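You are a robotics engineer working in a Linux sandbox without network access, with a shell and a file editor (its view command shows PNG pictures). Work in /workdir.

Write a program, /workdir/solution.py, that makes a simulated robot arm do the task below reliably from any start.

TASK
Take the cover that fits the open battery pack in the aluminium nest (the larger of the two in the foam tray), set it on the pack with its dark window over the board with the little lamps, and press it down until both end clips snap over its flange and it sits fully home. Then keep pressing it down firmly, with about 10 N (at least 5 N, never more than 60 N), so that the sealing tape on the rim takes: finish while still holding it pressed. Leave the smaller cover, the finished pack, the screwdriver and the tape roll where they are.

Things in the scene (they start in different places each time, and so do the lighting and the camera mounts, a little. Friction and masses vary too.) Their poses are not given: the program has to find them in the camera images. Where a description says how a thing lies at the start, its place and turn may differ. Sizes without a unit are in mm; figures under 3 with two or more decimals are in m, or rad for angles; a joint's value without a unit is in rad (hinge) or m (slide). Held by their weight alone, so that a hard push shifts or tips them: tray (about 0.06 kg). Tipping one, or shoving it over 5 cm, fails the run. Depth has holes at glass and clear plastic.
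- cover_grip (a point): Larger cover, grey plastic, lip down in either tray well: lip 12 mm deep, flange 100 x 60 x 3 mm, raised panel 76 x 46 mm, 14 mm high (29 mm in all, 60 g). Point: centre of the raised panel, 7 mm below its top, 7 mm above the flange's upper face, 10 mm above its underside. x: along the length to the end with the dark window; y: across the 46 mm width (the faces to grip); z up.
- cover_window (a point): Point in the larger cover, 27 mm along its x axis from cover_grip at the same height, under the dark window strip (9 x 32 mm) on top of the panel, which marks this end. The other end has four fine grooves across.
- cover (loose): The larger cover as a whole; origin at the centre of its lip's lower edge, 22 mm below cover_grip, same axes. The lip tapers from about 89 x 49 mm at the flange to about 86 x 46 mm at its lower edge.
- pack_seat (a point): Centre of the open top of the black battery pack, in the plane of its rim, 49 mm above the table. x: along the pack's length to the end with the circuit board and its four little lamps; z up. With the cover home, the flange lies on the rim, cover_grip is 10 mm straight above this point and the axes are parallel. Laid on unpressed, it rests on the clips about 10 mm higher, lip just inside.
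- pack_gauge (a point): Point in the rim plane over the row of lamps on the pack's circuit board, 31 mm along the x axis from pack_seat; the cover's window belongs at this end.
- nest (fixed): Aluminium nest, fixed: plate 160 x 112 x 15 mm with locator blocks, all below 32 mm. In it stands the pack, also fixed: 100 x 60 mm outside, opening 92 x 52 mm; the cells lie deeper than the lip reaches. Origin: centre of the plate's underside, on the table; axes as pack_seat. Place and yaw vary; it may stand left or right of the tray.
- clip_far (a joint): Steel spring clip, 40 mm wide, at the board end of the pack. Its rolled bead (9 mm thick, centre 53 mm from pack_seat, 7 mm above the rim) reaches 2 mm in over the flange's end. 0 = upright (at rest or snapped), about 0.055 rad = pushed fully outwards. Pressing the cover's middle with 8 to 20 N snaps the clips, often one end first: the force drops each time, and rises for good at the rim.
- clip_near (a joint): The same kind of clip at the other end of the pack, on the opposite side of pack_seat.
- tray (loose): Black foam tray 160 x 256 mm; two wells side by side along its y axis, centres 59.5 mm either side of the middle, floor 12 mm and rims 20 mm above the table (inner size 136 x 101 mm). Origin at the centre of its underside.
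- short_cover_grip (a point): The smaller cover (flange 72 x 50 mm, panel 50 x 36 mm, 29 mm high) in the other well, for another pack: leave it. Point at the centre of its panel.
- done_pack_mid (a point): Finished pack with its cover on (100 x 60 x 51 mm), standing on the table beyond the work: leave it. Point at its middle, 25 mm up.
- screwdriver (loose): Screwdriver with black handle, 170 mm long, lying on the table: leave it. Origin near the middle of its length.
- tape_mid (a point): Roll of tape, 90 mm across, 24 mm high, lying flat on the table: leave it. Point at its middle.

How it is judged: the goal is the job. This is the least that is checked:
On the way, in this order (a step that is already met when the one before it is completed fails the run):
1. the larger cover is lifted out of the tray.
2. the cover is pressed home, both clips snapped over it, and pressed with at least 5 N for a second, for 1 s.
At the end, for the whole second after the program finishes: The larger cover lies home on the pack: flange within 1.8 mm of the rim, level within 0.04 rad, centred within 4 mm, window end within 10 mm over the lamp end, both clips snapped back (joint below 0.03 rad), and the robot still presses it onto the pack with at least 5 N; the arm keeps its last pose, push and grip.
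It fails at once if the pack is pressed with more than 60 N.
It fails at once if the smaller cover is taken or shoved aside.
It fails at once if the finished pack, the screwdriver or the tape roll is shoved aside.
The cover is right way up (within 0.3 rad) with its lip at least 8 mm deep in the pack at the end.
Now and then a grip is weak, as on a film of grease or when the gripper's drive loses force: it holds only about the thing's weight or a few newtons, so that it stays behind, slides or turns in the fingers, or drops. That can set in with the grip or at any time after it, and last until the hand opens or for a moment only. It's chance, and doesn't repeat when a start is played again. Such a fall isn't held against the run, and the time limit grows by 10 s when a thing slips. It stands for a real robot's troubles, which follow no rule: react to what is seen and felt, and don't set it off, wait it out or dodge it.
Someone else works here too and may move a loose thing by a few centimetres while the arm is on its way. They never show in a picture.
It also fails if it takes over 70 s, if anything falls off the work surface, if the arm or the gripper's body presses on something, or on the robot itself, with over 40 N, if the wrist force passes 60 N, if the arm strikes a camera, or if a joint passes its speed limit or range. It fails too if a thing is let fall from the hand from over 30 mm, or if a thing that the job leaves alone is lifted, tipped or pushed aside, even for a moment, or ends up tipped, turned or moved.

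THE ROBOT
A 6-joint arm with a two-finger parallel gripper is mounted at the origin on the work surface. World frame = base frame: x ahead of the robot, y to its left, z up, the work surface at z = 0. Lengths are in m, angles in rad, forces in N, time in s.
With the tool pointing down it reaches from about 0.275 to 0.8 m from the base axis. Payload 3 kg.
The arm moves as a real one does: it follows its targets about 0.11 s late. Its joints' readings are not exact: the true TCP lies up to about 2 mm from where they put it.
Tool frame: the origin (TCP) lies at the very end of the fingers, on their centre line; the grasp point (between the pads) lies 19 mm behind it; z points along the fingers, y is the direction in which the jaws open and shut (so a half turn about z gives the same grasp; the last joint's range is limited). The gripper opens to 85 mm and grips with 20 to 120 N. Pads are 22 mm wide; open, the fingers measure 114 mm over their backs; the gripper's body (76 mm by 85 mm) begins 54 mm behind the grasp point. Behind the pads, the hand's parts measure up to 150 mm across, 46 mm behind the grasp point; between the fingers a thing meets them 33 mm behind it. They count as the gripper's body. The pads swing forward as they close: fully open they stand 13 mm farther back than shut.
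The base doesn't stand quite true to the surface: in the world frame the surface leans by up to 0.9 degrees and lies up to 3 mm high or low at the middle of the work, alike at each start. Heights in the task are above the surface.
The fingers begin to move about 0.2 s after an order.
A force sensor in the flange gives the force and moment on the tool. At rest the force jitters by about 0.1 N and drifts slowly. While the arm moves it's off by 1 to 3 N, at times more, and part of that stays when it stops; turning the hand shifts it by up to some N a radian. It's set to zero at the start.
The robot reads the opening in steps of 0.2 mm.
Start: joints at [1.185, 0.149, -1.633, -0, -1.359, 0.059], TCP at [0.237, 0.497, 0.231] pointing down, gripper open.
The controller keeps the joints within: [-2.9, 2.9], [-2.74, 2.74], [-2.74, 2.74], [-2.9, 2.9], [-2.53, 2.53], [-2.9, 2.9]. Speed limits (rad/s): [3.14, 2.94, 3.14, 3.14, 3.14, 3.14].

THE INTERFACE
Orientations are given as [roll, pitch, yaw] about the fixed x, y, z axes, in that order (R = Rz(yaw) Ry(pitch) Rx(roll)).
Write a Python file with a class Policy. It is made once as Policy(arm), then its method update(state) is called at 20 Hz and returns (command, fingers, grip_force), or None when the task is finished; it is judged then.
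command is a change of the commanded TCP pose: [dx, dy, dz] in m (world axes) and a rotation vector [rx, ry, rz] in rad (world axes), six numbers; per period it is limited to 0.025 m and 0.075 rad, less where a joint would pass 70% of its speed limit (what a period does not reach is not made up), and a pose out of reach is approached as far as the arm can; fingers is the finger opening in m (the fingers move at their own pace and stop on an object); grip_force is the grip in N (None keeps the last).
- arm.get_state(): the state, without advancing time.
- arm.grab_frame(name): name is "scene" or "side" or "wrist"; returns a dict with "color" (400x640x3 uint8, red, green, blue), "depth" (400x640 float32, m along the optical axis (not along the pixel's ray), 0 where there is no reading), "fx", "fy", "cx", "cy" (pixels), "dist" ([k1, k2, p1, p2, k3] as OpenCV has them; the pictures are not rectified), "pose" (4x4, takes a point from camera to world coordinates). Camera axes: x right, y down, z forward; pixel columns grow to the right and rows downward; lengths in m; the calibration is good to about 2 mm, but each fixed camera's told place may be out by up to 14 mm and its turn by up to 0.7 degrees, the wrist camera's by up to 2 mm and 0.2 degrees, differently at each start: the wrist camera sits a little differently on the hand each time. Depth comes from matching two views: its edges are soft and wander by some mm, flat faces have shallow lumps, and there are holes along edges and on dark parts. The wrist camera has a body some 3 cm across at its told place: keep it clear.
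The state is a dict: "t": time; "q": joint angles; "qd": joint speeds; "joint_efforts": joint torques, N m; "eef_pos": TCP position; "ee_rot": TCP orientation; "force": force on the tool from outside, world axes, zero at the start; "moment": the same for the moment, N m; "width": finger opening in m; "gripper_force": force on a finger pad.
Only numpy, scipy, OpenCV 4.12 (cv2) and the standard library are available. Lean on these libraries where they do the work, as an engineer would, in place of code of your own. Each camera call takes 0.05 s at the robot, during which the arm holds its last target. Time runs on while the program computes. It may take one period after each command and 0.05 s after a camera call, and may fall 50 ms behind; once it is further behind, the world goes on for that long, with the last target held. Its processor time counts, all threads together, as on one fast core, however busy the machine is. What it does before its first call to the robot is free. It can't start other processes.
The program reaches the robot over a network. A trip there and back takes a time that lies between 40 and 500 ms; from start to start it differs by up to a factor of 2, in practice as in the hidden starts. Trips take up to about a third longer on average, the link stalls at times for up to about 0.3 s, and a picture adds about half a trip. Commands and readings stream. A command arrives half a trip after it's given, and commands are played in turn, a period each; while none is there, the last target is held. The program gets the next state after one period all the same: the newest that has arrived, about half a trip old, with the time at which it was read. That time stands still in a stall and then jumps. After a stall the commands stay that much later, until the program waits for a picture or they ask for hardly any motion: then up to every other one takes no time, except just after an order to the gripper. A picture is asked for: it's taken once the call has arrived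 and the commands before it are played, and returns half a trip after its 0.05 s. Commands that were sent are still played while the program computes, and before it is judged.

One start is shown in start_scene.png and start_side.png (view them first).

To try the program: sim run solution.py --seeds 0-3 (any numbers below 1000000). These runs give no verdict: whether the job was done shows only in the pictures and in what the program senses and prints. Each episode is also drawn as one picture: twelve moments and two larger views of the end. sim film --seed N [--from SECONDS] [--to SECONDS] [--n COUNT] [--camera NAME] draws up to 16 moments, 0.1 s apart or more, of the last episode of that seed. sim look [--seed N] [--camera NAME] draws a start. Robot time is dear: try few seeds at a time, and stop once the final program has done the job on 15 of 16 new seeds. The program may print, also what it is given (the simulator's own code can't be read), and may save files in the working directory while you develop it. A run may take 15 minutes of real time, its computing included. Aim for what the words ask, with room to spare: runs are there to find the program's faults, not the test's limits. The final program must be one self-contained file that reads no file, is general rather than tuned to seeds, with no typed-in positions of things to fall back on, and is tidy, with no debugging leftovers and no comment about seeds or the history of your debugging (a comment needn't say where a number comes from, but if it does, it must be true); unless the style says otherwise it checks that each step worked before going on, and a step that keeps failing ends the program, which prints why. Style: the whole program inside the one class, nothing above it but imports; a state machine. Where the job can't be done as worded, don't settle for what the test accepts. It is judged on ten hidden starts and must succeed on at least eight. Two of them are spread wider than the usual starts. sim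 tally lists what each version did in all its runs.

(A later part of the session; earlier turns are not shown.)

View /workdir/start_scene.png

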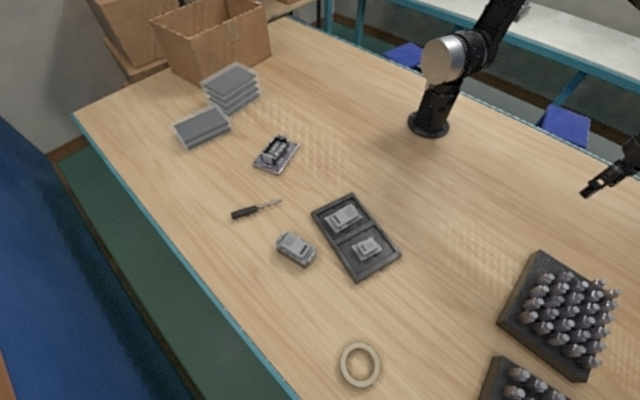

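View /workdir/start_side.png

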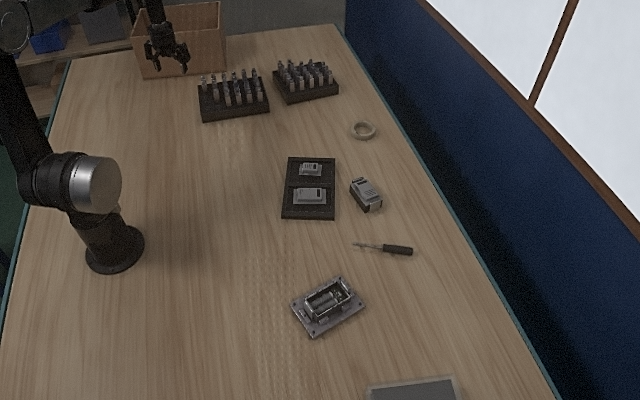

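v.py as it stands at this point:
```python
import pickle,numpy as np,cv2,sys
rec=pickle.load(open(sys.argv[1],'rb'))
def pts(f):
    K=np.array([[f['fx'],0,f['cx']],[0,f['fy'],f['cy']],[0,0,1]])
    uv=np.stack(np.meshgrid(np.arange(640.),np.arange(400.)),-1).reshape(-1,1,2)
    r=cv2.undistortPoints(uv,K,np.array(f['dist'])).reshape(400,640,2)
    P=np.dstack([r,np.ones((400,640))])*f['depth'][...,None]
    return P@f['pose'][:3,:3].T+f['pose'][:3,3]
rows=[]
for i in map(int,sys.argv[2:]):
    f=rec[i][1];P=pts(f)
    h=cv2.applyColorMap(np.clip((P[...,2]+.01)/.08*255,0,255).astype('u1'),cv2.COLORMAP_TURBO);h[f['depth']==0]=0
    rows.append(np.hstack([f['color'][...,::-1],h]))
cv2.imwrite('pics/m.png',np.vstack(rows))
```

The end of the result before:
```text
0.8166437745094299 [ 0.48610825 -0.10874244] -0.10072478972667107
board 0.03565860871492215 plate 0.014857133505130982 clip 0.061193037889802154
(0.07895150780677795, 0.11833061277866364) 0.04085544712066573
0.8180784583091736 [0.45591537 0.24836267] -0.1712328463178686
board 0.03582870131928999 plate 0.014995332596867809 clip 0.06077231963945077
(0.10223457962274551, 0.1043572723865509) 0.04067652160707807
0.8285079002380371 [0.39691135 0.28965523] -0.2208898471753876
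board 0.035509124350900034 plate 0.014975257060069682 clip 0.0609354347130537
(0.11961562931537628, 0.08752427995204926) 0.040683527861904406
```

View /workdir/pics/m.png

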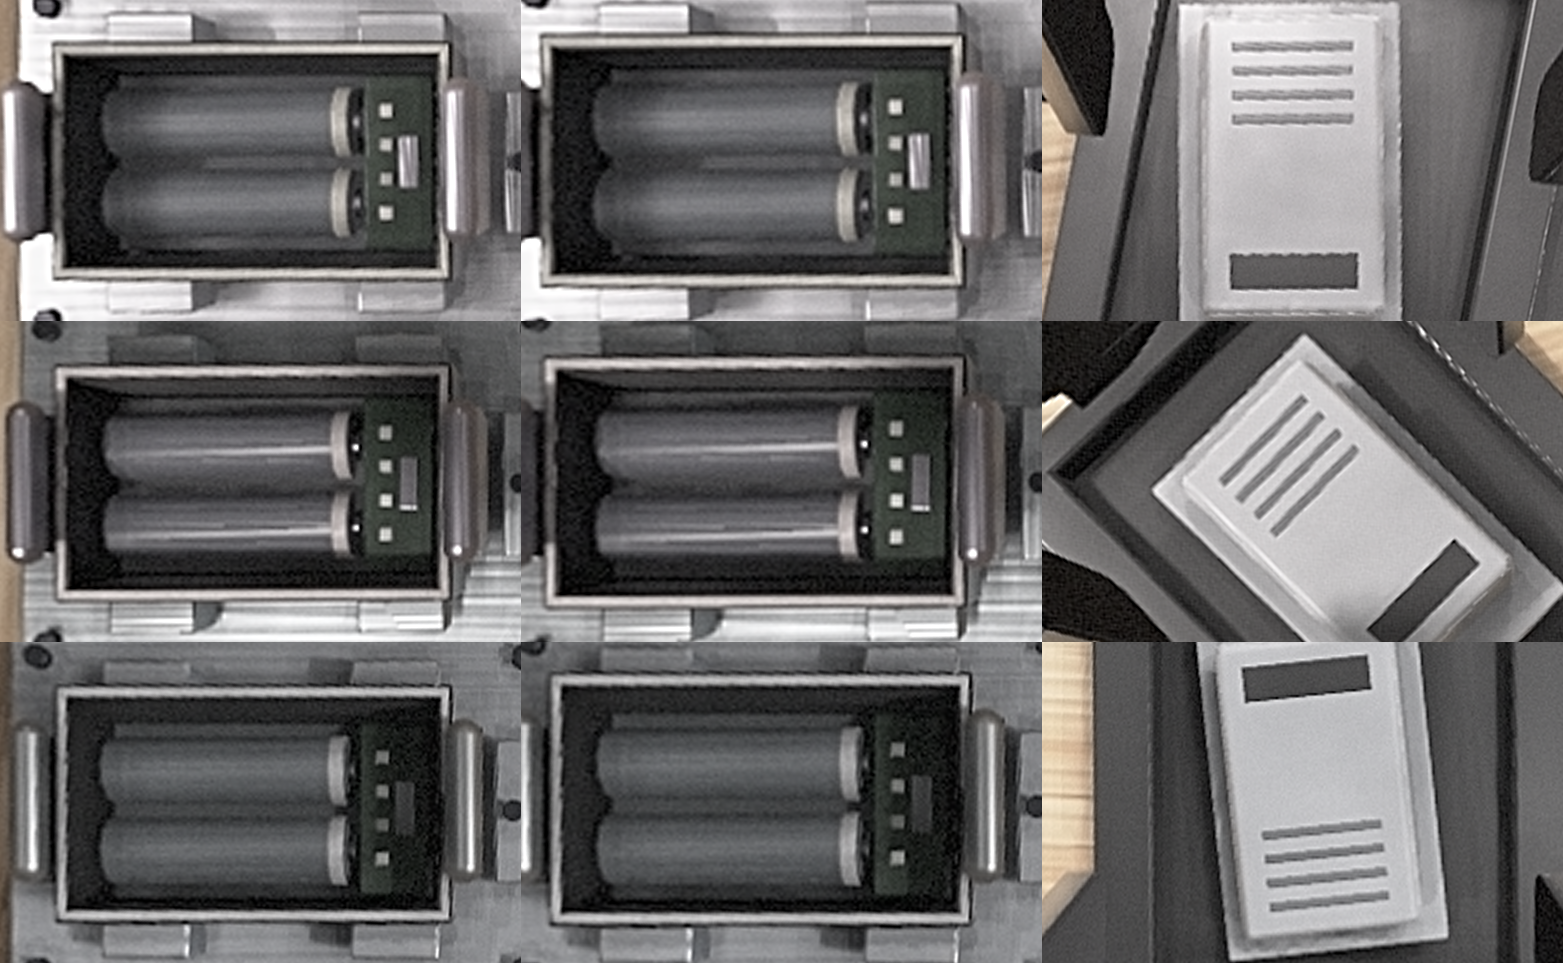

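```bash
cd /workdir; cat > vision_part.py <<'E'
    # ------------------------------------------------------------------ geometry

    @staticmethod
    def _pose(xyz=(0.0, 0.0, 0.0), yaw=0.0, roll=0.0):
        pose = np.eye(4)
        pose[:3, :3] = Rotation.from_euler("xyz", [roll, 0.0, yaw]).as_matrix()
        pose[:3, 3] = xyz
        return pose

    @staticmethod
    def _frame_on(origin, normal, along):
        """Pose at origin with z along normal and x as near to `along` as can be."""
        z = normal / np.linalg.norm(normal)
        y = np.cross(z, along)
        y /= np.linalg.norm(y)
        pose = np.eye(4)
        pose[:3] = np.column_stack([np.cross(y, z), y, z, origin])
        return pose

    @staticmethod
    def _yaw(pose):
        return np.arctan2(pose[1, 0], pose[0, 0])

    @staticmethod
    def _tilt(pose):
        return np.arccos(np.clip(abs(pose[2, 2]), 0.0, 1.0))

    @staticmethod
    def _between(a, b):
        """Shift and rotation vector, in world axes, that take pose a to pose b."""
        turn = Rotation.from_matrix(b[:3, :3] @ a[:3, :3].T).as_rotvec()
        return np.concatenate([b[:3, 3] - a[:3, 3], turn])

    @staticmethod
    def _paint(boxes, x, y):
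        """Values of boxes (x, y, length, width, value), later ones on top, at x, y."""
        image = np.zeros(x.shape, np.float32)
        for cx, cy, length, width, value in boxes:
            image[(abs(x - cx) < length / 2) & (abs(y - cy) < width / 2)] = value
        return image

    # -------------------------------------------------------------------- vision

    @staticmethod
    def _intrinsics(frame):
        matrix = [[frame["fx"], 0, frame["cx"]], [0, frame["fy"], frame["cy"]], [0, 0, 1]]
        return np.array(matrix), np.array(frame["dist"], float)

    def _points(self, frame):
        """World point of every pixel, NaN where there is no depth."""
        depth = cv2.medianBlur(frame["depth"], 3)
        matrix, dist = self._intrinsics(frame)
        key = matrix.tobytes()
        if key not in self.rays:
            pixels = np.indices(depth.shape, np.float32)[::-1].reshape(2, -1).T
            rays = cv2.undistortPoints(pixels[:, None].copy(), matrix, dist)
            self.rays[key] = np.dstack([rays.reshape(*depth.shape, 2), np.ones_like(depth)])
        local = self.rays[key] * np.where(depth > 0, depth, np.nan)[..., None]
        pose = np.asarray(frame["pose"], np.float32)
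        return cv2.transform(local, pose[:3])

    def _table(self, points):
        """Pose of the work surface: the lowest large plane near z = 0."""
        low = points[abs(points[:, 2]) < 0.04]
        low = low[::max(1, len(low) // 4000)].astype(float)
        design = np.column_stack([low[:, :2], np.ones(len(low))])
        picks = np.random.default_rng(0).integers(len(low), size=(150, 3))
        planes = (np.linalg.pinv(design[picks]) @ low[picks, 2:])[..., 0]
        above = low[:, 2:] - design @ planes.T
        plane = planes[np.argmax((abs(above) < 0.003).sum(0) - 3 * (above < -0.008).sum(0))]
        for band in (0.005, 0.003, 0.002):
            near = abs(low[:, 2] - design @ plane) < band
            plane = np.linalg.lstsq(design[near], low[near, 2], rcond=None)[0]
        return self._frame_on([0, 0, plane[2]], np.array([-plane[0], -plane[1], 1]), [1, 0, 0])

    def _height_map(self, points, table, low, high, cell):
        """Heights in mm over the table between corners low and high, and where they are known."""
        local = (points - table[:3, 3]) @ table[:3, :3]
        nx, ny = np.ceil((np.array(high) - low) / cell).astype(int)
        index = np.round((local[:, :2] - low) / cell).astype(int)
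        keep = (index >= 0).all(1) & (index < [nx, ny]).all(1) & (abs(local[:, 2] - 0.05) < 0.07)
        flat = index[keep] @ [1, nx]
        count, total = (
            cv2.GaussianBlur(np.bincount(flat, w, nx * ny).reshape(ny, nx).astype(np.float32), (3, 3), 0.5)
            for w in (None, local[keep, 2] * 1000))
        known = (count > 0.02).astype(np.float32)
        return total / np.maximum(count, 0.02) * known, known

    def _match_shapes(self, points, low, high, cell, searches):
        """For each (shape, yaws): the share of it that the heights explain, and its pose on the table."""
        table = self._table(points)
        height, known = self._height_map(points, table, low, high, cell)
        found = []
        for shape, yaws in searches:
            outline = [(0, 0, shape[0][2] + 20, shape[0][3] + 20, 1)]
            n = int(np.hypot(*outline[0][2:4]) / 2000 / cell) + 1
            gx, gy = np.meshgrid(*[np.arange(-n, n + 1) * cell * 1000] * 2)
            padded = np.pad(height, n)
            best = (-np.inf, None)
            for yaw in yaws:
                x, y = gx * np.cos(yaw) + gy * np.sin(yaw), gy * np.cos(yaw) - gx * np.sin(yaw)
                mask = self._paint(outline, x, y)
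                model = cv2.GaussianBlur(self._paint(shape, x, y), (0, 0), 0.003 / cell) * mask
                gain = (2 * cv2.matchTemplate(padded, model, cv2.TM_CCORR)
                        - cv2.matchTemplate(padded ** 2, mask, cv2.TM_CCORR))
                _, score, _, place = cv2.minMaxLoc(gain / (model ** 2).sum())
                if score > best[0]:
                    best = (score, table @ self._pose([*(low + np.array(place) * cell), 0], yaw))
            found.append(best)
        return found

    def _rectify(self, frame, pose, x, y):
        """The colour picture sampled at x, y (mm) in the xy plane of pose."""
        view = np.linalg.inv(frame["pose"]) @ pose
        local = np.dstack([x, y]) / 1000 @ view[:3, :2].T + view[:3, 3]
        ray = local[..., :2] / local[..., 2:]
        k1, k2, _, _, k3 = frame["dist"]
        r2 = (ray ** 2).sum(-1, keepdims=True)
        pixels = ray * (1 + r2 * (k1 + r2 * (k2 + r2 * k3))) * [frame["fx"], frame["fy"]]
        pixels = (pixels + [frame["cx"], frame["cy"]]).astype(np.float32)
        return cv2.remap(frame["color"], pixels, None, cv2.INTER_LINEAR).astype(np.float32)

    def _match_pattern(self, frame, pose, pattern, step, reach, yaws):
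        """Correlation of a flat light and dark pattern, and the pose within its plane where it is best."""
        def detail(image):
            return cv2.GaussianBlur(image, (0, 0), 0.5 / step) - cv2.GaussianBlur(image, (0, 0), 2.0 / step)

        nx, ny, margin = (int(size / step) for size in (pattern[0][2] / 2, pattern[0][3] / 2, reach))
        x, y = np.meshgrid(np.arange(-nx - margin, nx + margin + 1) * step,
                           np.arange(-ny - margin, ny + margin + 1) * step)
        model = detail(self._paint(pattern, x, y))[margin:-margin, margin:-margin]
        image = detail(np.sqrt(self._rectify(frame, pose, x, y).mean(2)))
        best = (-np.inf, None)
        for yaw in yaws:
            turn = cv2.getRotationMatrix2D((nx + margin, ny + margin), np.degrees(yaw), 1.0)
            turned = cv2.warpAffine(image, turn, image.shape[::-1])
            _, score, _, place = cv2.minMaxLoc(cv2.matchTemplate(turned, model, cv2.TM_CCOEFF_NORMED))
            if score > best[0]:
                shift = (np.array(place) - margin) * step / 1000
                best = (score, pose @ self._pose(yaw=yaw) @ self._pose([*shift, 0]))
        return best

    def _polish(self, frame, pose, pattern):
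        return self._match_pattern(frame, pose, pattern, 0.2, 1.4, np.linspace(-0.02, 0.02, 9))

    def _find_pack(self, frame, guess):
        """Pose of pack_seat from a wrist picture of the nest, or None."""
        points = self._points(frame).reshape(-1, 3)[::2]
        points = points[np.isfinite(points[:, 2])]
        yaws = self._yaw(guess) + np.linspace(-0.32, 0.32, 17)
        (score, nest), = self._match_shapes(
            points, guess[:2, 3] - 0.14, guess[:2, 3] + 0.14, 0.002, [(self.NEST, yaws)])
        if score < 0.55:
            return None
        seat = nest @ self._pose([0, 0, self.RIM_HEIGHT])
        _, seat = self._match_pattern(frame, seat, self.RIM_TAPE, 0.5, 6.0, np.linspace(-0.08, 0.08, 9))
        score, seat = self._polish(frame, seat, self.RIM_TAPE)
        self._dbg('pack', score)
        if score < 0.4:
            return None
        ends = [seat, seat @ self._pose(yaw=np.pi)]
        lamps = [self._match_pattern(frame, end @ self._pose(self.LAMP_ROW), self.LAMPS, 0.5, 2.0, [0.0])[0]
                 for end in ends]
        self._dbg('lamps', lamps)
        if max(lamps) < 0.45 or abs(lamps[0] - lamps[1]) < 0.15:
            return None
        return ends[int(np.argmax(lamps))]

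    def _flat_patches(self, frame):
        """Poses and sizes of the flat faces in a picture that look roughly upwards."""
        points = self._points(frame)
        smooth = cv2.blur(np.nan_to_num(points, nan=-1.0), (3, 3))
        normal = np.cross(cv2.Sobel(smooth, cv2.CV_32F, 0, 1), cv2.Sobel(smooth, cv2.CV_32F, 1, 0))
        upward = abs(normal[..., 2]) > np.cos(0.8) * np.linalg.norm(normal, axis=2)
        upward = (upward & np.isfinite(points[..., 2])).astype(np.uint8)
        upward = cv2.morphologyEx(upward, cv2.MORPH_OPEN, np.ones((3, 3), np.uint8))
        count, labels, stats, _ = cv2.connectedComponentsWithStats(upward, connectivity=4)
        for label in range(1, count):
            if not 500 < stats[label, cv2.CC_STAT_AREA] < 30000:
                continue
            patch = core = points[labels == label].astype(float)
            for band in (0.003, 0.0015, 0.001):
                centre = core.mean(0)
                axes = np.linalg.eigh(np.cov(core.T))[1]
                off = abs((patch - centre) @ axes[:, 0])
                core = patch[off <= max(band, np.median(off))]
            plane = self._frame_on(centre, axes[:, 0] * np.sign(axes[2, 0]), axes[:, 2])
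            flat = (patch[off <= max(0.003, np.median(off))] - centre) @ plane[:3, :2]
            middle, size, angle = cv2.minAreaRect(flat.astype(np.float32))
            yaw = np.radians(angle) + (np.pi / 2 if size[0] < size[1] else 0.0)
            yield plane @ self._pose([*middle, 0], yaw), max(size), min(size)

    def _find_cover(self, frame):
        """Pose of the larger cover (centre of its panel's top, x to the window), or None."""
        best = (0.55, None)
        for patch, length, width in self._flat_patches(frame):
            if not (0.058 < length < 0.086 and 0.035 < width < 0.054):
                continue
            if np.linalg.norm(patch[:2, 3] - self.done_pack[:2, 3]) < 0.035 and patch[2, 3] < 0.062:
                continue
            for end in (patch, patch @ self._pose(yaw=np.pi)):
                match = self._match_pattern(frame, end, self.PANEL, 0.5, 9.0, np.linspace(-0.09, 0.09, 7))
                self._dbg('cover', round(length,4), round(width,4), round(match[0],2))
                best = max(best, match, key=lambda m: m[0])
        return None if best[1] is None else self._polish(frame, best[1], self.PANEL)[1]
E
cat > head_part.py <<'E'
import cv2
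import numpy as np
from scipy.spatial.transform import Rotation


class Policy:
    # Shapes seen from above, as boxes (x, y, length, width, height over the table) in mm.
    TRAY = [(0, 0, 160, 256, 20), (0, 59.5, 136, 101, 12), (0, -59.5, 136, 101, 12),
            (0, 59.5, 100, 60, 27), (0, 59.5, 76, 46, 41), (0, -59.5, 72, 50, 27), (0, -59.5, 50, 36, 41)]
    NEST = [(0, 0, 160, 112, 15), (0, 0, 100, 60, 49), (0, 0, 92, 52, 34), (53, 0, 9, 40, 58), (-53, 0, 9, 40, 58)]
    DONE_PACK = [(0, 0, 100, 60, 48)]
    # Flat patterns, as boxes (x, y, length, width, brightness) in mm; the first box is the extent compared.
    RIM_TAPE = [(0, 0, 101, 61, 0), (0, 0, 98.4, 58.4, 1), (0, 0, 93.6, 53.6, 0)]
    LAMPS = [(0, 0, 7, 36, 0)] + [(0, y, 3, 3, 1) for y in (-13.5, -4.5, 4.5, 13.5)]
    PANEL = [(0, 0, 70, 39, 0), (27, 0, 9, 32, -1)] + [(x, 0, 2, 30, -0.5) for x in (-29, -23, -17, -11)]
    RIM_HEIGHT = 0.049
    LAMP_ROW = (0.031, 0.0, -0.0125)
    def __init__(self): self.rays={}; self.done_pack=np.eye(4)
    def _dbg(self,*a): print('   ',*a)
E
cat head_part.py vision_part.py > vis.py; cat > t.py <<'E'
import pickle,glob,time,cv2,numpy as np
from vis import Policy
np.set_printoptions(precision=4,suppress=True)
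S=Policy();ims=[]
def sh(T): return None if T is None else (T[:3,3],round(S._yaw(T),4),T[:2,2])
for n in sorted(glob.glob('data/q*')):
    rec=pickle.load(open(n,'rb'));t=time.process_time()
    P=S._points(rec[0][1]).reshape(-1,3);r=np.hypot(P[:,0],P[:,1]);P=P[(r>.2)&(r<.95)&(P[:,0]>.1)]
    h=np.arange(-np.pi/2,np.pi/2,.13)
    res=S._match_shapes(P,np.array([.1,-.7]),np.array([.95,.7]),.005,[(S.TRAY,np.r_[h,h+np.pi]),(S.NEST,h),(S.DONE_PACK,h)])
    print([(round(s,2),sh(T)) for s,T in res],time.process_time()-t);t=time.process_time()
    for i in(1,4):
        T=S._find_pack(rec[i][1],res[1][1]);print('pack',sh(T),time.process_time()-t);t=time.process_time()
    for i in (2,3,4):
        T=S._find_cover(rec[i][1]);print('cover',sh(T),time.process_time()-t);t=time.process_time()
    ims.append(rec[4][1]['color'][...,::-1])
cv2.imwrite('pics/m.png',np.hstack(ims))
E
OMP_NUM_THREADS=1 OPENBLAS_NUM_THREADS=1 python3 t.py
```

View /workdir/pics/m.png

```text
[(0.91, (array([0.565 , 0.205 , 0.0061]), np.float64(0.2492), array([-0.0079, -0.0063]))), (0.9, (array([ 0.49  , -0.11  ,  0.0035]), np.float64(-0.1408), array([-0.0079, -0.0063]))), (0.91, (array([ 0.715, -0.   ,  0.006]), np.float64(-1.3108), array([-0.0079, -0.0063])))] 0.314521964
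    pack 0.681950032711029
    lamps [0.859277069568634, 0.08885640650987625]
pack (array([ 0.4838, -0.1083,  0.0499]), np.float64(-0.1008), array([-0.0003, -0.0079])) 0.3995993619999999
    pack 0.06028556451201439
pack None 0.34895575599999984
    cover 0.0737 0.0429 0.5
    cover 0.0737 0.0429 0.91
    cover 0.072 0.0496 0.24
    cover 0.072 0.0496 0.32
    cover 0.0693 0.0453 0.1
    cover 0.0693 0.0453 0.05
cover (array([0.5455, 0.2668, 0.0439]), np.float64(0.1224), array([-0.    , -0.0089])) 0.45028526700000016
    cover 0.0764 0.0435 0.48
    cover 0.0764 0.0435 0.89
    cover 0.0729 0.0506 0.18
    cover 0.0729 0.0506 0.25
cover (array([0.5458, 0.2668, 0.0441]), np.float64(0.1227), array([-0.0002, -0.0085])) 0.370359415
    cover 0.0727 0.0417 0.49
    cover 0.0727 0.0417 0.89
    cover 0.0834 0.0368 0.17
    cover 0.0834 0.0368 0.26
    cover 0.0751 0.0454 0.47
    cover 0.0751 0.0454 0.87
    cover 0.0649 0.0475 0.25
    cover 0.0649 0.0475 0.24
cover (array([ 0.7054, -0.0043,  0.052 ]), np.float64(1.7762), array([ 0.0045, -0.0068])) 0.5322877849999998
[(0.93, (array([ 0.575 , -0.155 ,  0.0065]), np.float64(2.7408), array([0.002 , 0.0001]))), (0.91, (array([0.455 , 0.245 , 0.0067]), np.float64(-0.1408), array([0.002 , 0.0001]))), (0.93, (array([ 0.775 , -0.025 ,  0.0061]), np.float64(1.4192), array([0.002 , 0.0001])))] 0.22548561499999975
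    pack 0.7174422740936279
    lamps [0.9038590788841248, 0.15038301050662994]
pack (array([0.4539, 0.249 , 0.0508]), np.float64(-0.1758), array([ 0.0004, -0.005 ])) 0.36075668400000005
    pack 0.3473542630672455
pack None 0.3463880109999997
    cover 0.0698 0.0464 0.27
    cover 0.0698 0.0464 0.29
    cover 0.0729 0.0425 0.93
    cover 0.0729 0.0425 0.5
cover (array([ 0.5492, -0.2042,  0.0405]), np.float64(-0.4858), array([-0.0017, -0.0055])) 0.35396931600000014
    cover 0.074 0.0427 0.91
    cover 0.074 0.0427 0.51
cover (array([ 0.5494, -0.2044,  0.0405]), np.float64(-0.488), array([-0.0021, -0.0062])) 0.30772864600000016
    cover 0.0819 0.0479 0.18
    cover 0.0819 0.0479 0.13
cover None 0.13027714700000015
[(0.94, (array([ 0.575 , -0.215 , -0.0066]), np.float64(3.1308), array([ 0.0041, -0.0085]))), (0.89, (array([ 0.38  ,  0.3   , -0.0014]), np.float64(-0.1408), array([ 0.0041, -0.0085]))), (0.92, (array([ 0.775 ,  0.02  , -0.0054]), np.float64(1.5492), array([ 0.0041, -0.0085])))] 0.21791401399999977
    pack 0.8034631013870239
    lamps [0.8714278340339661, 0.0814002975821495]
pack (array([0.3953, 0.2903, 0.0519]), np.float64(-0.2207), array([ 0.0029, -0.0047])) 0.3525227269999993
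    pack 0.07781512290239334
pack None 0.3481882540000001
    cover 0.0693 0.0495 0.16
    cover 0.0693 0.0495 0.2
    cover 0.0722 0.0431 0.92
    cover 0.0722 0.0431 0.53
cover (array([ 0.5875, -0.2759,  0.0414]), np.float64(-0.1517), array([-0.0012, -0.0058])) 0.3645845330000004
    cover 0.0728 0.0431 0.92
    cover 0.0728 0.0431 0.52
cover (array([ 0.5876, -0.2761,  0.0414]), np.float64(-0.1541), array([-0.0023, -0.0051])) 0.29284304100000025
    cover 0.0848 0.0486 0.08
    cover 0.0848 0.0486 0.11
    cover 0.0666 0.0467 0.24
    cover 0.0666 0.0467 0.21
    cover 0.0692 0.0479 0.14
    cover 0.0692 0.0479 0.1
cover None 0.31137779899999973
```

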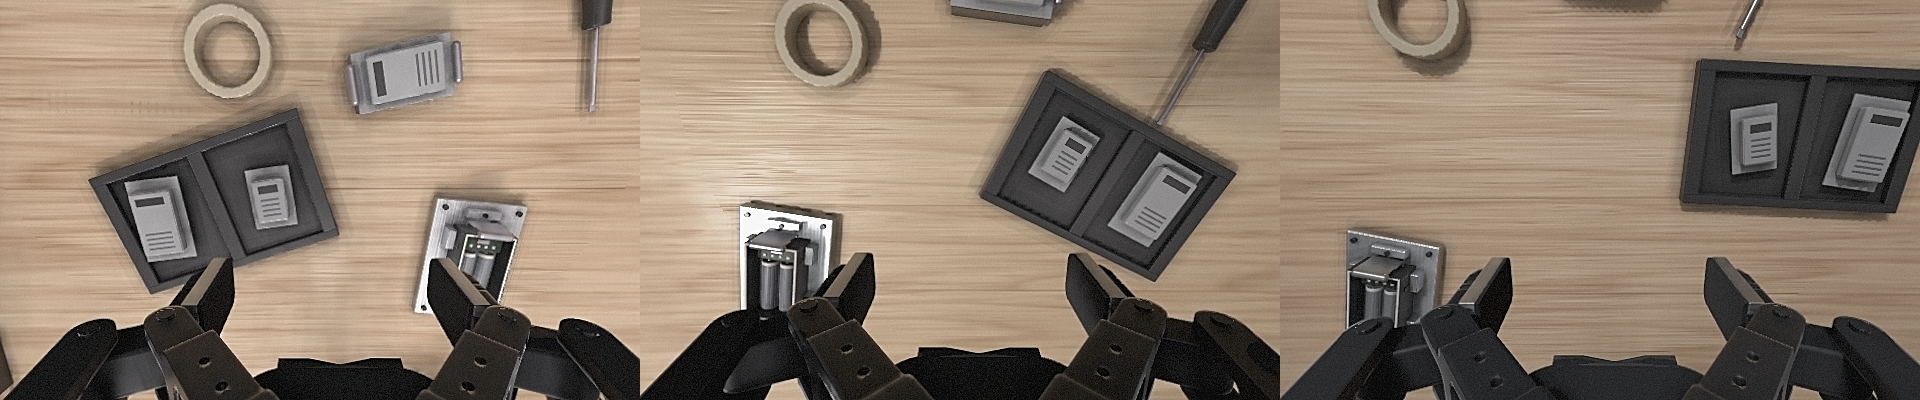

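```bash
cd /workdir; python3 - <<'E'
h=open('head_part.py').read()
h=h[:h.index('    def __init__')]
open('head0.py','w').write(h)
E
cat > exp_part.py <<'E'
    def __init__(s, arm):
        s.arm=arm; s.rays={}; s.g=s.run(); s.rec=[]; s.log=[]; s.fing=.085; s.grip=60; s.cmd=None; s.tag=''
    def _dbg(s,*a): pass
    def update(s, st):
        s.st=st
        if s.cmd is None: s.cmd=s.tool()
        c=next(s.g,None)
        if c is None:
            import pickle,time
            n=int(time.time()*10)%10**7; pickle.dump((s.rec,s.log),open(f'data/e{n}.pkl','wb')); print(n); return None
        d=s._between(s.cmd,c); s.cmd=c; s.log.append((s.tag,st,c))
        return d,s.fing,s.grip
    def tool(s):
        T=np.eye(4);T[:3,:3]=Rotation.from_euler('xyz',s.st['ee_rot']).as_matrix();T[:3,3]=s.st['eef_pos'];return T
    def wait(s,n):
        for _ in range(n): yield s.cmd
    def look(s,n='wrist'):
        yield from s.wait(8)
        f=s.arm.grab_frame(n); s.st=s.arm.get_state(); s.rec.append((n,f,s.st)); print('look',s.st['t'],abs(s.st['qd']).max(),s._between(s.cmd,s.tool()).round(4)); return f
    def go(s,T,v=.3):
        a=s.cmd;d=s._between(a,T);n=int(max(np.linalg.norm(d[:3])/v/.05,np.linalg.norm(d[3:])/.035,6))+1
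        for u in .5-.5*np.cos(np.linspace(0,np.pi,n+1)[1:]):
            c=np.eye(4);c[:3,3]=a[:3,3]+u*d[:3];c[:3,:3]=Rotation.from_rotvec(u*d[3:]).as_matrix()@a[:3,:3];yield c
    def run(s):
        f=s.arm.grab_frame('scene');P=s._points(f).reshape(-1,3);r=np.hypot(P[:,0],P[:,1]);P=P[(r>.2)&(r<.95)&(P[:,0]>.1)]
        h=np.arange(-np.pi/2,np.pi/2,.13)
        (_,tray),(_,nest),(_,s.done_pack)=s._match_shapes(P,np.array([.1,-.7]),np.array([.95,.7]),.005,[(s.TRAY,np.r_[h,h+np.pi]),(s.NEST,h),(s.DONE_PACK,h)])
        D=lambda x,z:s._pose([x,0,z],roll=np.pi)
        yield from s.go(nest@D(-.035,.12)); f=yield from s.look(); seat=s._find_pack(f,nest)
        g=tray@s._pose([0,.0595,0],np.pi*(tray[0,0]<0))
        yield from s.go(g@D(-.01,.1)); f=yield from s.look(); c=s._find_cover(f)
        s.fing=.07
        yield from s.go(c@D(0,-.0135),.08); f=yield from s.look(); c2=s._find_cover(f); print(c,c2)
        s.tag='close';s.fing=.03; yield from s.wait(25); print(s.st)
        s.tag='lift';yield from s.go(c@D(0,.05),.1); f=yield from s.look(); H=np.linalg.inv(s.tool())@s._find_cover(f); print(H.round(4))
        home=seat@s._pose([0,0,.017])@np.linalg.inv(H)
        up=lambda z:s._pose([0,0,z])@home
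        s.tag='carry';yield from s.go(up(.035),.2); yield from s.go(up(.017),.05);f=yield from s.look(); print((np.linalg.inv(seat)@s._find_cover(f)).round(4))
        f0=s.st['force'].copy(); z=.017; s.tag='press'; print('home',home[:3,3])
        while z>-.004 and s.st['force'][2]-f0[2]<26:
            z-=.0002 if z>.002 else .00006; yield up(z)
        yield from s.wait(10)
        f=yield from s.look(); print((np.linalg.inv(seat)@s._find_cover(f)).round(4))
        s.tag='open'; s.fing=.049; yield from s.wait(20); s.tag='tips'
        while z>-.009 and s.st['force'][2]-f0[2]<12:
            z-=.00006; yield up(z)
        yield from s.wait(20); f=yield from s.look(); s.tag='reclose'; s.fing=.03;yield from s.wait(30)
E
cat head0.py exp_part.py vision_part.py > exp.py; sim run exp.py --seeds 8
```

```text
seed 8: stopped at 28.36 s: the force at the wrist passed 60 N (28.36 s, 1.68 s of it while the program computed)
  peaks (forces smoothed over 0.04 s; joint_speed as a share of its limit): {'wrist_N': 62.19, 'joint_speed': 0.59}
  printed:
    look 3.4333 0.005772625323407287 [-0.0001  0.0009  0.0009  0.0007 -0.0016  0.0004]
    look 5.3167 0.017763896828951707 [ 0.002  -0.0001  0.002   0.0004 -0.0042 -0.0013]
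    look 7.0333 0.0009362249028063579 [-0.      0.0002  0.0003 -0.0008 -0.0003 -0.    ]
    [[ 0.86018695  0.50997665 -0.00149252  0.44614279]
     [-0.50997341  0.86016062 -0.00713002  0.0781762 ]
     [-0.00235234  0.0068943   0.99997347  0.04240977]
     [ 0.          0.          0.          1.        ]] None
    {'t': 8.275, 'q': array([ 0.24147507,  0.13813807, -2.0896131 ,  0.00722077, -0.90999162,
            0.77221593]), 'qd': array([-0.00014114, -0.00120656,  0.0013455 ,  0.001869  ,  0.00035318,
           -0.00029937]), 'joint_efforts': array([-11.9118051 , -15.85800216,   5.83891778,   3.04939623,
             2.25581833,   0.6879512 ]), 'eef_pos': array([0.44641292, 0.07848764, 0.02939927]), 'ee_rot': array([-3.13481929e+00,  1.24059475e-03, -5.35157467e-01]), 'force': array([ 0.51808547,  6.68778549, 24.10310626]), 'moment': array([ 0.06487911, -0.28400585, -0.0292752 ]), 'gripper_force': 59.62071418762207, 'width': 0.044268}
    look 9.55 0.004760624157888642 [-0.0001  0.0001  0.0002 -0.0001 -0.0003 -0.0007]
    [[ 1.00e+00  4.70e-03  2.30e-03  5.00e-04]
     [ 4.70e-03 -1.00e+00 -4.70e-03 -1.30e-03]
     [ 2.20e-03  4.70e-03 -1.00e+00 -1.27e-02]
     [ 0.00e+00  0.00e+00  0.00e+00  1.00e+00]]
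    look 12.275 0.005444875717044634 [ 0.0005  0.0002  0.0009  0.0001 -0.0012  0.0001]
    [[ 1.00e+00 -9.00e-04 -8.00e-04  8.00e-04]
     [ 9.00e-04  1.00e+00 -3.00e-04  2.00e-04]
     [ 8.00e-04  3.00e-04  1.00e+00  3.53e-02]
     [ 0.00e+00  0.00e+00  0.00e+00  1.00e+00]]
    home [ 0.4856701  -0.14218674  0.05378568]
    look 21.2667 0.0018167048572847314 [ 0.0003  0.0001  0.0025 -0.0001 -0.0013  0.0004]
    [[ 1.00e+00 -1.00e-03  5.00e-04  5.00e-04]
     [ 1.00e-03  1.00e+00  9.00e-04  2.00e-04]
     [-5.00e-04 -9.00e-04  1.00e+00  1.72e-02]
     [ 0.00e+00  0.00e+00  0.00e+00  1.00e+00]]
    look 27.9333 0.002931040413010666 [ 0.0002  0.0001  0.0017 -0.0002 -0.0012 -0.0003]
seed 8 drawn, picture: /workdir/pics/film_5_8.png
1 run
```

```bash
cd /workdir; python3 - <<'E'
s=open('exp_part.py').read()
s=s.replace("s.log.append((s.tag,st,c))","s.log.append((s.tag,st,c))\n        if s.tag in('close','press','open','tips','end') and len(s.log)%3==0: print(s.tag,'%.2f'%st['t'],'cmd %.2f meas %.2f'%(c[2,3]*1e3,st['eef_pos'][2]*1e3),st['force'].round(1),round(st['width']*1e3,1),round(st['gripper_force']))")
s=s.replace("s.tag='reclose'; s.fing=.03;yield from s.wait(30)","s.tag='end';yield from s.wait(10)").replace("-.0135","-.011").replace("z>.002","z>.001")
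open('exp_part.py','w').write(s)
E
cat head0.py exp_part.py vision_part.py > exp.py; sim run exp.py --seeds 8
```

View /workdir/pics/film_5_8.png

```text
seed 8: stopped at 12.48 s: the program stopped with an error, or used up its computing time (12.48 s, 1.38 s of it while the program computed)
  peaks (forces smoothed over 0.04 s; joint_speed as a share of its limit): {'wrist_N': 25.04, 'joint_speed': 0.59}
  printed:
    Traceback (most recent call last):
      File "/workdir/exp.py", line 24, in update
        c=next(s.g,None)
      File "/workdir/exp.py", line 56, in run
        s.tag='carry';yield from s.go(up(.035),.2); yield from s.go(up(.017),.05);f=yield from s.look(); print((np.linalg.inv(seat)@s._find_cover(f)).round(4))
                                                                                                                ~~~~~~~~~~~~~~~~~~~^~~~~~~~~~~~~~~~~
    ValueError: matmul: Input operand 1 does not have enough dimensions (has 0, gufunc core with signature (n?,k),(k,m?)->(n?,m?) requires 1)
    look 3.4333 0.006027531571708555 [-0.0001  0.0009  0.0008  0.0007 -0.0014  0.0004]
    look 5.4333 0.012348116563487317 [ 0.0022 -0.0001  0.0022  0.0004 -0.0046 -0.0014]
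    look 7.3417 0.0019164233249102287 [ 0.      0.0002  0.0003 -0.0008 -0.0004 -0.    ]
    [[ 8.58983876e-01  5.12002350e-01 -5.42294642e-04  4.46027592e-01]
     [-5.11999568e-01  8.58974577e-01 -4.37243525e-03  7.82704278e-02]
     [-1.77287981e-03  4.03350600e-03  9.99990294e-01  4.23839064e-02]
     [ 0.00000000e+00  0.00000000e+00  0.00000000e+00  1.00000000e+00]] None
    close 7.47 cmd 31.38 meas 31.71 [-0.4  7.  -0.2] 69.9 0
    close 7.62 cmd 31.38 meas 31.71 [-0.5  6.6  0.1] 69.9 0
    close 7.78 cmd 31.38 meas 31.71 [-0.5  6.9 -0.3] 67.5 0
    close 7.92 cmd 31.38 meas 31.71 [-0.2  8.1  3. ] 45.8 4
    close 8.07 cmd 31.38 meas 31.95 [ 0.9  6.5 25.2] 44.1 58
    close 8.22 cmd 31.38 meas 31.94 [ 0.6  6.3 25.3] 44.1 58
    close 8.38 cmd 31.38 meas 31.95 [ 0.5  6.3 25.3] 44.1 58
    close 8.52 cmd 31.38 meas 31.94 [ 0.7  6.5 25.3] 44.1 58
    {'t': 8.6667, 'q': array([ 0.24336927,  0.13418427, -2.08801005,  0.00409098, -0.91699256,
            0.77840574]), 'qd': array([-0.00063702, -0.00084416, -0.00023237,  0.00178832, -0.00020253,
            0.0010951 ]), 'joint_efforts': array([-11.90975231, -13.60406048,   5.59755239,   3.05059993,
             2.22290324,   0.66082997]), 'eef_pos': array([0.44631968, 0.07854082, 0.03194465]), 'ee_rot': array([-3.13758983e+00,  5.74173014e-04, -5.37519596e-01]), 'force': array([ 0.40558175,  6.36068321, 25.20282723]), 'moment': array([ 0.04764596, -0.17953034, -0.04169963]), 'gripper_force': 58.34466755390167, 'width': 0.044081999999999996}
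    look 9.975 0.0007671344512480151 [ 0.     -0.0001  0.0004 -0.0003 -0.0006 -0.0011]
    [[ 1.00e+00  2.50e-03  2.80e-03  5.00e-04]
     [ 2.50e-03 -1.00e+00 -2.50e-03 -1.20e-03]
     [ 2.80e-03  2.50e-03 -1.00e+00 -1.01e-02]
     [ 0.00e+00  0.00e+00  0.00e+00  1.00e+00]]
    look 12.4167 0.004694642478594119 [ 0.0007  0.0004  0.001  -0.0001 -0.0012  0.0009]
seed 8 drawn, picture: /workdir/pics/film_6_8.png
1 run
```

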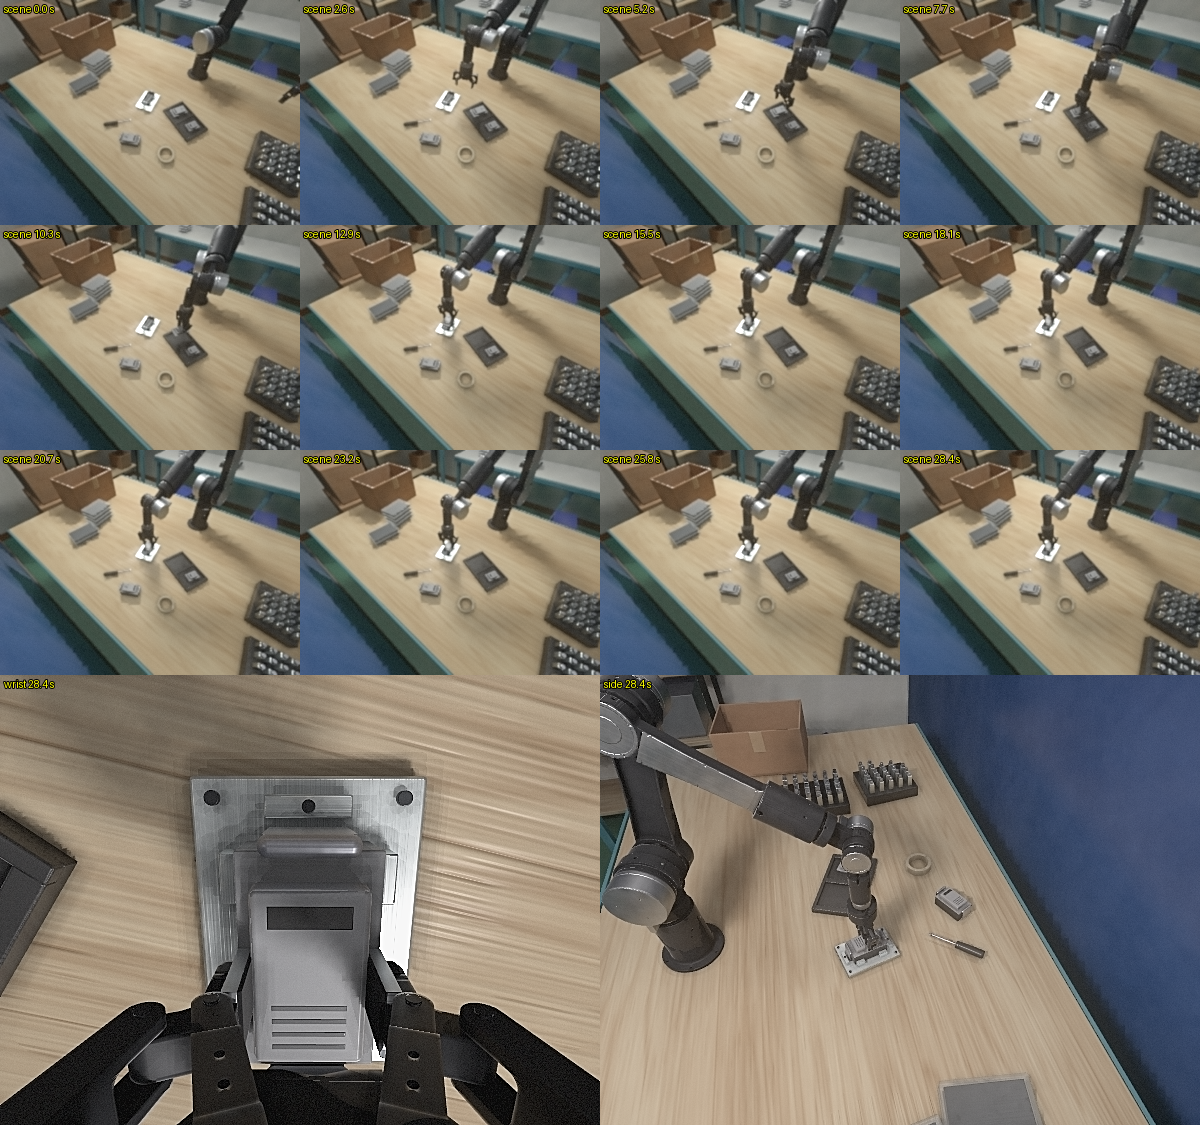

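```bash
cd /workdir; python3 - <<'E'
s=open('exp_part.py').read()
s=s.replace("s.rec.append((n,f,s.st));","s.rec.append((n,f,s.st));import pickle;pickle.dump((n,f,s.st),open(f'data/f{len(s.rec)}.pkl','wb'));")
s=s.replace("print((np.linalg.inv(seat)@s._find_cover(f)).round(4))","pass").replace("s.grip=60","s.grip=20").replace("s.tag='lift';yield from s.go(c@D(0,.05),.1);","s.tag='lift';yield from s.go(c@D(0,.05),.1);s.grip=60;")
s=s.replace("H=np.linalg.inv(s.tool())@s._find_cover(f)","c3=s._find_cover(f);H=np.linalg.inv(s.tool())@(c3 if c3 is not None else s.tool()@D(0,-.0102))")
open('exp_part.py','w').write(s)
E
cat head0.py exp_part.py vision_part.py > exp.py; sim run exp.py --seeds 8
```

```text
seed 8: ran (30.7 s, 1.47 s of it while the program computed)
  peaks (forces smoothed over 0.04 s; joint_speed as a share of its limit): {'wrist_N': 30.32, 'joint_speed': 0.59}
  printed:
    look 3.625 0.005808517870577574 [-0.0001  0.0009  0.0008  0.0007 -0.0014  0.0004]
    look 5.7417 0.016314903416580928 [ 0.0021 -0.0001  0.0021  0.0002 -0.0045 -0.0012]
    look 7.4667 0.0022105986579117466 [-0.      0.0002  0.0003 -0.0008 -0.0003 -0.    ]
    [[ 0.85947915  0.51116905 -0.00134175  0.4459404 ]
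     [-0.51116861  0.85946478 -0.00519068  0.07813829]
     [-0.00150013  0.00514715  0.99998563  0.04239465]
     [ 0.          0.          0.          1.        ]] None
    close 7.53 cmd 31.39 meas 31.66 [-1.1  6.4  0.2] 69.9 0
    close 7.67 cmd 31.39 meas 31.66 [-0.8  6.6  0. ] 69.9 0
    close 7.82 cmd 31.39 meas 31.67 [-0.8  6.4 -0. ] 68.6 0
    close 7.97 cmd 31.39 meas 31.66 [-1.1  7.6  3.1] 45.8 3
    close 8.12 cmd 31.39 meas 31.75 [-1.   6.3  9.3] 45.2 23
    close 8.27 cmd 31.39 meas 31.75 [-0.8  6.3  9.2] 45.2 23
    close 8.42 cmd 31.39 meas 31.75 [-0.6  6.3  9.2] 45.2 23
    close 8.57 cmd 31.39 meas 31.75 [-0.9  6.2  9.2] 45.2 23
    {'t': 8.7167, 'q': array([ 0.24272968,  0.13345719, -2.08923632,  0.00493538, -0.91602593,
            0.77632746]), 'qd': array([5.30297903e-04, 1.09391568e-03, 1.02021524e-03, 6.94728071e-04,
           1.58866496e-06, 7.82589220e-04]), 'joint_efforts': array([-11.91187382, -15.12148126,   5.99256517,   3.03862502,
             2.24638439,   0.68266852]), 'eef_pos': array([0.44602685, 0.07838963, 0.03174841]), 'ee_rot': array([-3.13678438e+00,  7.03105065e-04, -5.36596002e-01]), 'force': array([-0.57656665,  6.36660591,  9.50636917]), 'moment': array([ 0.04739138, -0.05750448, -0.03712635]), 'gripper_force': 22.626131772994995, 'width': 0.045198}
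    look 10.025 0.009791641651182924 [ 0.0001  0.      0.0005 -0.0002 -0.0009 -0.0008]
    [[ 1.0e+00  4.6e-03  3.8e-03  3.0e-04]
     [ 4.6e-03 -1.0e+00 -2.4e-03 -9.0e-04]
     [ 3.8e-03  2.4e-03 -1.0e+00 -9.8e-03]
     [ 0.0e+00  0.0e+00  0.0e+00  1.0e+00]]
    look 12.5333 0.012172389953143478 [ 0.0006  0.0004  0.0009  0.0001 -0.0012  0.0007]
    home [ 0.48577658 -0.14179789  0.05670234]
    press 12.28 cmd 73.50 meas 77.23 [-1.5  3.3 -0.7] 43.9 65
    press 12.68 cmd 72.90 meas 74.35 [-1.3  3.3  0.1] 43.9 65
    press 12.83 cmd 72.30 meas 74.14 [-0.8  3.4 -0.3] 43.9 65
    press 12.97 cmd 71.70 meas 73.93 [-0.8  3.5 -0.7] 43.9 65
    press 13.12 cmd 71.10 meas 73.25 [-1.   3.9 -1.1] 43.9 65
    press 13.28 cmd 70.50 meas 72.19 [-0.9  3.5 -1.5] 43.9 65
    press 13.43 cmd 69.90 meas 71.59 [-0.8  3.4 -0.8] 43.9 65
    press 13.57 cmd 69.30 meas 71.09 [-1.1  3.4 -0.9] 43.9 65
    press 13.72 cmd 68.70 meas 70.46 [-1.7  4.  -0.9] 43.9 65
    press 13.88 cmd 68.10 meas 69.86 [-1.3  4.1 -0.8] 43.9 65
    press 14.03 cmd 67.50 meas 69.26 [-0.8  4.5 -0.5] 43.9 65
    press 14.18 cmd 66.90 meas 68.66 [-1.1  4.2 -0.9] 43.9 65
    press 14.32 cmd 66.30 meas 68.03 [-0.9  4.1 -0.6] 43.9 65
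    press 14.47 cmd 65.70 meas 67.41 [-0.5  4.2 -0.7] 43.9 65
    press 14.63 cmd 65.10 meas 66.79 [-0.7  4.  -0.6] 43.9 65
    press 14.75 cmd 64.50 meas 66.44 [-1.2  3.6  1.2] 43.9 65
    press 14.93 cmd 63.90 meas 65.95 [-2.   4.4  3.6] 43.9 65
    press 15.07 cmd 63.30 meas 65.50 [-2.   3.9  5.1] 43.9 65
    press 15.22 cmd 62.70 meas 65.01 [-2.7  4.7  6.8] 43.9 65
    press 15.38 cmd 62.10 meas 64.46 [-3.5  4.4  8. ] 43.9 65
    press 15.52 cmd 61.50 meas 64.02 [-4.2  3.8  9.3] 43.9 66
    press 15.68 cmd 60.90 meas 63.51 [-5.1  3.3  9.9] 43.9 66
    press 15.82 cmd 60.30 meas 62.71 [-5.7  1.3  7.6] 43.9 65
    press 15.97 cmd 59.70 meas 61.36 [-2.5  3.1  1.5] 43.9 65
    press 16.12 cmd 59.10 meas 60.79 [-2.8  3.4  1.9] 43.9 65
    press 16.27 cmd 58.50 meas 60.33 [-4.2  3.   1. ] 43.9 65
    press 16.43 cmd 57.90 meas 59.42 [-3.4  2.6 -1.4] 43.9 65
    press 16.57 cmd 57.58 meas 58.66 [-2.1  3.4 -3.5] 43.9 64
    press 16.73 cmd 57.40 meas 58.18 [-1.7  4.  -4. ] 43.9 64
    press 16.88 cmd 57.22 meas 57.90 [-1.9  4.  -4.8] 43.9 64
    press 17.02 cmd 57.04 meas 57.83 [-2.5  3.7 -4.6] 43.9 64
    press 17.18 cmd 56.86 meas 57.72 [-2.2  4.3 -4.1] 43.9 64
    press 17.32 cmd 56.68 meas 57.60 [-2.3  4.3 -4.5] 43.9 64
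    press 17.48 cmd 56.50 meas 57.47 [-2.7  3.8 -4. ] 43.9 64
    press 17.60 cmd 56.32 meas 57.36 [-3.   3.9 -3.8] 43.9 64
    press 17.78 cmd 56.14 meas 57.22 [-3.1  4.5 -3.9] 43.9 64
    press 17.92 cmd 55.96 meas 57.14 [-2.7  3.6 -3.6] 43.9 64
    press 18.08 cmd 55.78 meas 56.96 [-2.6  3.7 -2.7] 43.9 64
    press 18.23 cmd 55.60 meas 56.55 [-1.5  3.5 -1.8] 43.9 64
    press 18.38 cmd 55.42 meas 56.40 [-1.1  4.   0.8] 43.9 65
    press 18.52 cmd 55.24 meas 56.38 [-1.6  4.4  4.4] 43.9 65
    press 18.68 cmd 55.06 meas 56.35 [-1.6  4.3  7.4] 43.9 65
    press 18.82 cmd 54.88 meas 56.34 [-1.8  4.9  9.6] 43.9 66
    press 18.98 cmd 54.70 meas 56.33 [-2.3  4.6 11.8] 43.9 66
    press 19.12 cmd 54.52 meas 56.32 [-2.1  4.7 13.9] 43.9 66
    press 19.27 cmd 54.34 meas 56.30 [-4.7  5.6 17.6] 43.9 67
    press 19.43 cmd 54.16 meas 56.29 [-5.2  5.7 19.7] 43.9 67
    press 19.57 cmd 53.98 meas 56.27 [-5.   6.  21.8] 43.9 67
    press 19.73 cmd 53.80 meas 56.26 [-5.3  5.9 24.1] 43.9 67
    press 19.87 cmd 53.68 meas 56.25 [-5.6  6.3 26.3] 43.9 67
    press 20.03 cmd 53.68 meas 56.24 [-6.   6.5 28.5] 43.9 68
    press 20.18 cmd 53.68 meas 56.23 [-6.2  6.3 29.2] 43.9 68
    press 20.32 cmd 53.68 meas 56.23 [-6.   6.2 29.3] 43.9 68
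    press 20.48 cmd 53.68 meas 56.23 [-6.2  6.2 29.4] 43.9 68
    press 20.63 cmd 53.68 meas 56.23 [-6.   6.4 29.1] 43.9 68
    look 21.0667 0.0017754206693967667 [ 0.0002 -0.0002  0.0025 -0.0002 -0.0012 -0.    ]
    open 20.77 cmd 53.68 meas 56.23 [-5.8  6.4 29.3] 43.9 68
    open 21.21 cmd 53.68 meas 56.23 [-6.1  6.4 29.1] 43.9 68
    open 21.36 cmd 53.68 meas 56.23 [-6.1  6.3 29.1] 43.9 68
    open 21.51 cmd 53.68 meas 54.68 [-1.4  3.4 -0.9] 48.9 0
    open 21.66 cmd 53.68 meas 54.05 [-2.1  3.7 -0.7] 48.9 0
    open 21.81 cmd 53.68 meas 54.05 [-1.4  3.4 -0. ] 48.9 0
    open 21.96 cmd 53.68 meas 54.05 [-1.8  3.4  0. ] 48.9 0
    tips 22.11 cmd 53.56 meas 54.05 [-1.8  3.3 -0.1] 48.9 0
    tips 22.26 cmd 53.38 meas 54.05 [-2.   3.1 -0. ] 48.9 0
    tips 22.41 cmd 53.20 meas 54.05 [-2.   3.3  0. ] 48.9 0
    tips 22.57 cmd 53.02 meas 54.05 [-2.   3.5  0.2] 48.9 0
    tips 22.71 cmd 52.84 meas 54.05 [-1.7  3.2  0.3] 48.9 0
    tips 22.86 cmd 52.66 meas 53.91 [-1.8  3.2  0.1] 48.9 0
    tips 23.02 cmd 52.48 meas 53.24 [-2.1  3.3  0.6] 48.9 0
    tips 23.17 cmd 52.30 meas 52.77 [-1.6  3.9  0.3] 48.9 0
    tips 23.31 cmd 52.12 meas 52.69 [-1.2  3.8  0.2] 48.9 0
    tips 23.46 cmd 51.94 meas 52.69 [-1.2  3.5  0.4] 48.9 0
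    tips 23.61 cmd 51.76 meas 52.69 [-1.4  3.1 -0. ] 48.9 0
    tips 23.76 cmd 51.58 meas 52.69 [-1.6  3.5  0. ] 48.9 0
    tips 23.92 cmd 51.40 meas 51.96 [-1.7  3.2  0.4] 48.9 0
    tips 24.07 cmd 51.22 meas 51.84 [-1.3  3.   0.2] 48.9 0
    tips 24.21 cmd 51.04 meas 51.84 [-1.5  3.1 -0.1] 48.9 0
    tips 24.37 cmd 50.86 meas 51.84 [-1.9  3.6 -0.2] 48.9 0
    tips 24.51 cmd 50.68 meas 51.84 [-1.6  3.1  0. ] 48.9 0
    tips 24.66 cmd 50.50 meas 51.82 [-1.   3.   0.4] 48.9 0
    tips 24.81 cmd 50.32 meas 51.07 [-1.7  3.4  0.2] 48.9 0
    tips 24.97 cmd 50.14 meas 50.97 [-1.2  3.5  0.1] 48.9 0
    tips 25.11 cmd 49.96 meas 50.97 [-1.   3.5  0.1] 48.9 0
    tips 25.26 cmd 49.78 meas 50.97 [-1.   3.5  0.6] 48.9 0
    tips 25.41 cmd 49.60 meas 50.97 [-1.6  3.3  0.3] 48.9 0
    tips 25.56 cmd 49.42 meas 50.95 [-1.5  3.2  0.6] 48.9 0
    tips 25.71 cmd 49.24 meas 49.68 [-1.3  3.6  0.2] 48.9 0
    tips 25.86 cmd 49.06 meas 49.50 [-1.4  3.3  0. ] 48.9 0
    tips 26.01 cmd 48.88 meas 49.50 [-1.6  3.3  0.3] 48.9 0
    tips 26.06 cmd 48.70 meas 49.50 [-1.7  3.2  0.5] 48.9 0
    tips 26.32 cmd 48.52 meas 49.50 [-1.5  3.4  0. ] 48.9 0
    tips 26.46 cmd 48.34 meas 49.50 [-1.5  3.4  0.5] 48.9 0
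    tips 26.61 cmd 48.16 meas 49.16 [-1.3  3.4 -0.5] 48.9 0
    tips 26.75 cmd 47.98 meas 48.66 [-1.6  3.7  0. ] 48.9 0
    tips 26.92 cmd 47.80 meas 48.65 [-2.1  4.1 -0.1] 48.9 0
    tips 27.06 cmd 47.68 meas 48.64 [-2.3  3.6 -0.1] 48.9 0
    tips 27.21 cmd 47.68 meas 48.65 [-1.8  3.6 -0. ] 48.9 0
    tips 27.37 cmd 47.68 meas 48.65 [-1.9  3.9  0. ] 48.9 0
    tips 27.50 cmd 47.68 meas 48.65 [-1.7  3.8 -0.2] 48.9 0
    tips 27.66 cmd 47.68 meas 48.42 [-2.1  4.2 11.2] 48.9 6
    tips 27.81 cmd 47.68 meas 48.42 [-2.1  4.3 11. ] 48.9 6
    tips 27.96 cmd 47.68 meas 48.42 [-2.1  4.1 11.2] 48.9 6
    tips 28.11 cmd 47.68 meas 48.42 [-1.9  4.3 11.2] 48.9 6
    tips 28.26 cmd 47.68 meas 48.42 [-2.   4.2 11.3] 48.9 6
    tips 28.41 cmd 47.68 meas 48.42 [-2.   4.3 11.1] 48.9 6
    look 28.7333 0.0018307432088333062 [ 0.0003 -0.0002  0.0007 -0.0002 -0.0013 -0.0002]
    end 28.82 cmd 47.68 meas 48.42 [-1.9  4.2 11.2] 48.9 6
    end 28.99 cmd 47.68 meas 48.42 [-2.   4.  11.2] 48.9 6
    end 29.13 cmd 47.68 meas 48.42 [-2.   4.3 10.9] 48.9 6
    2176282
seed 8 drawn, picture: /workdir/pics/film_7_8.png
1 run
```

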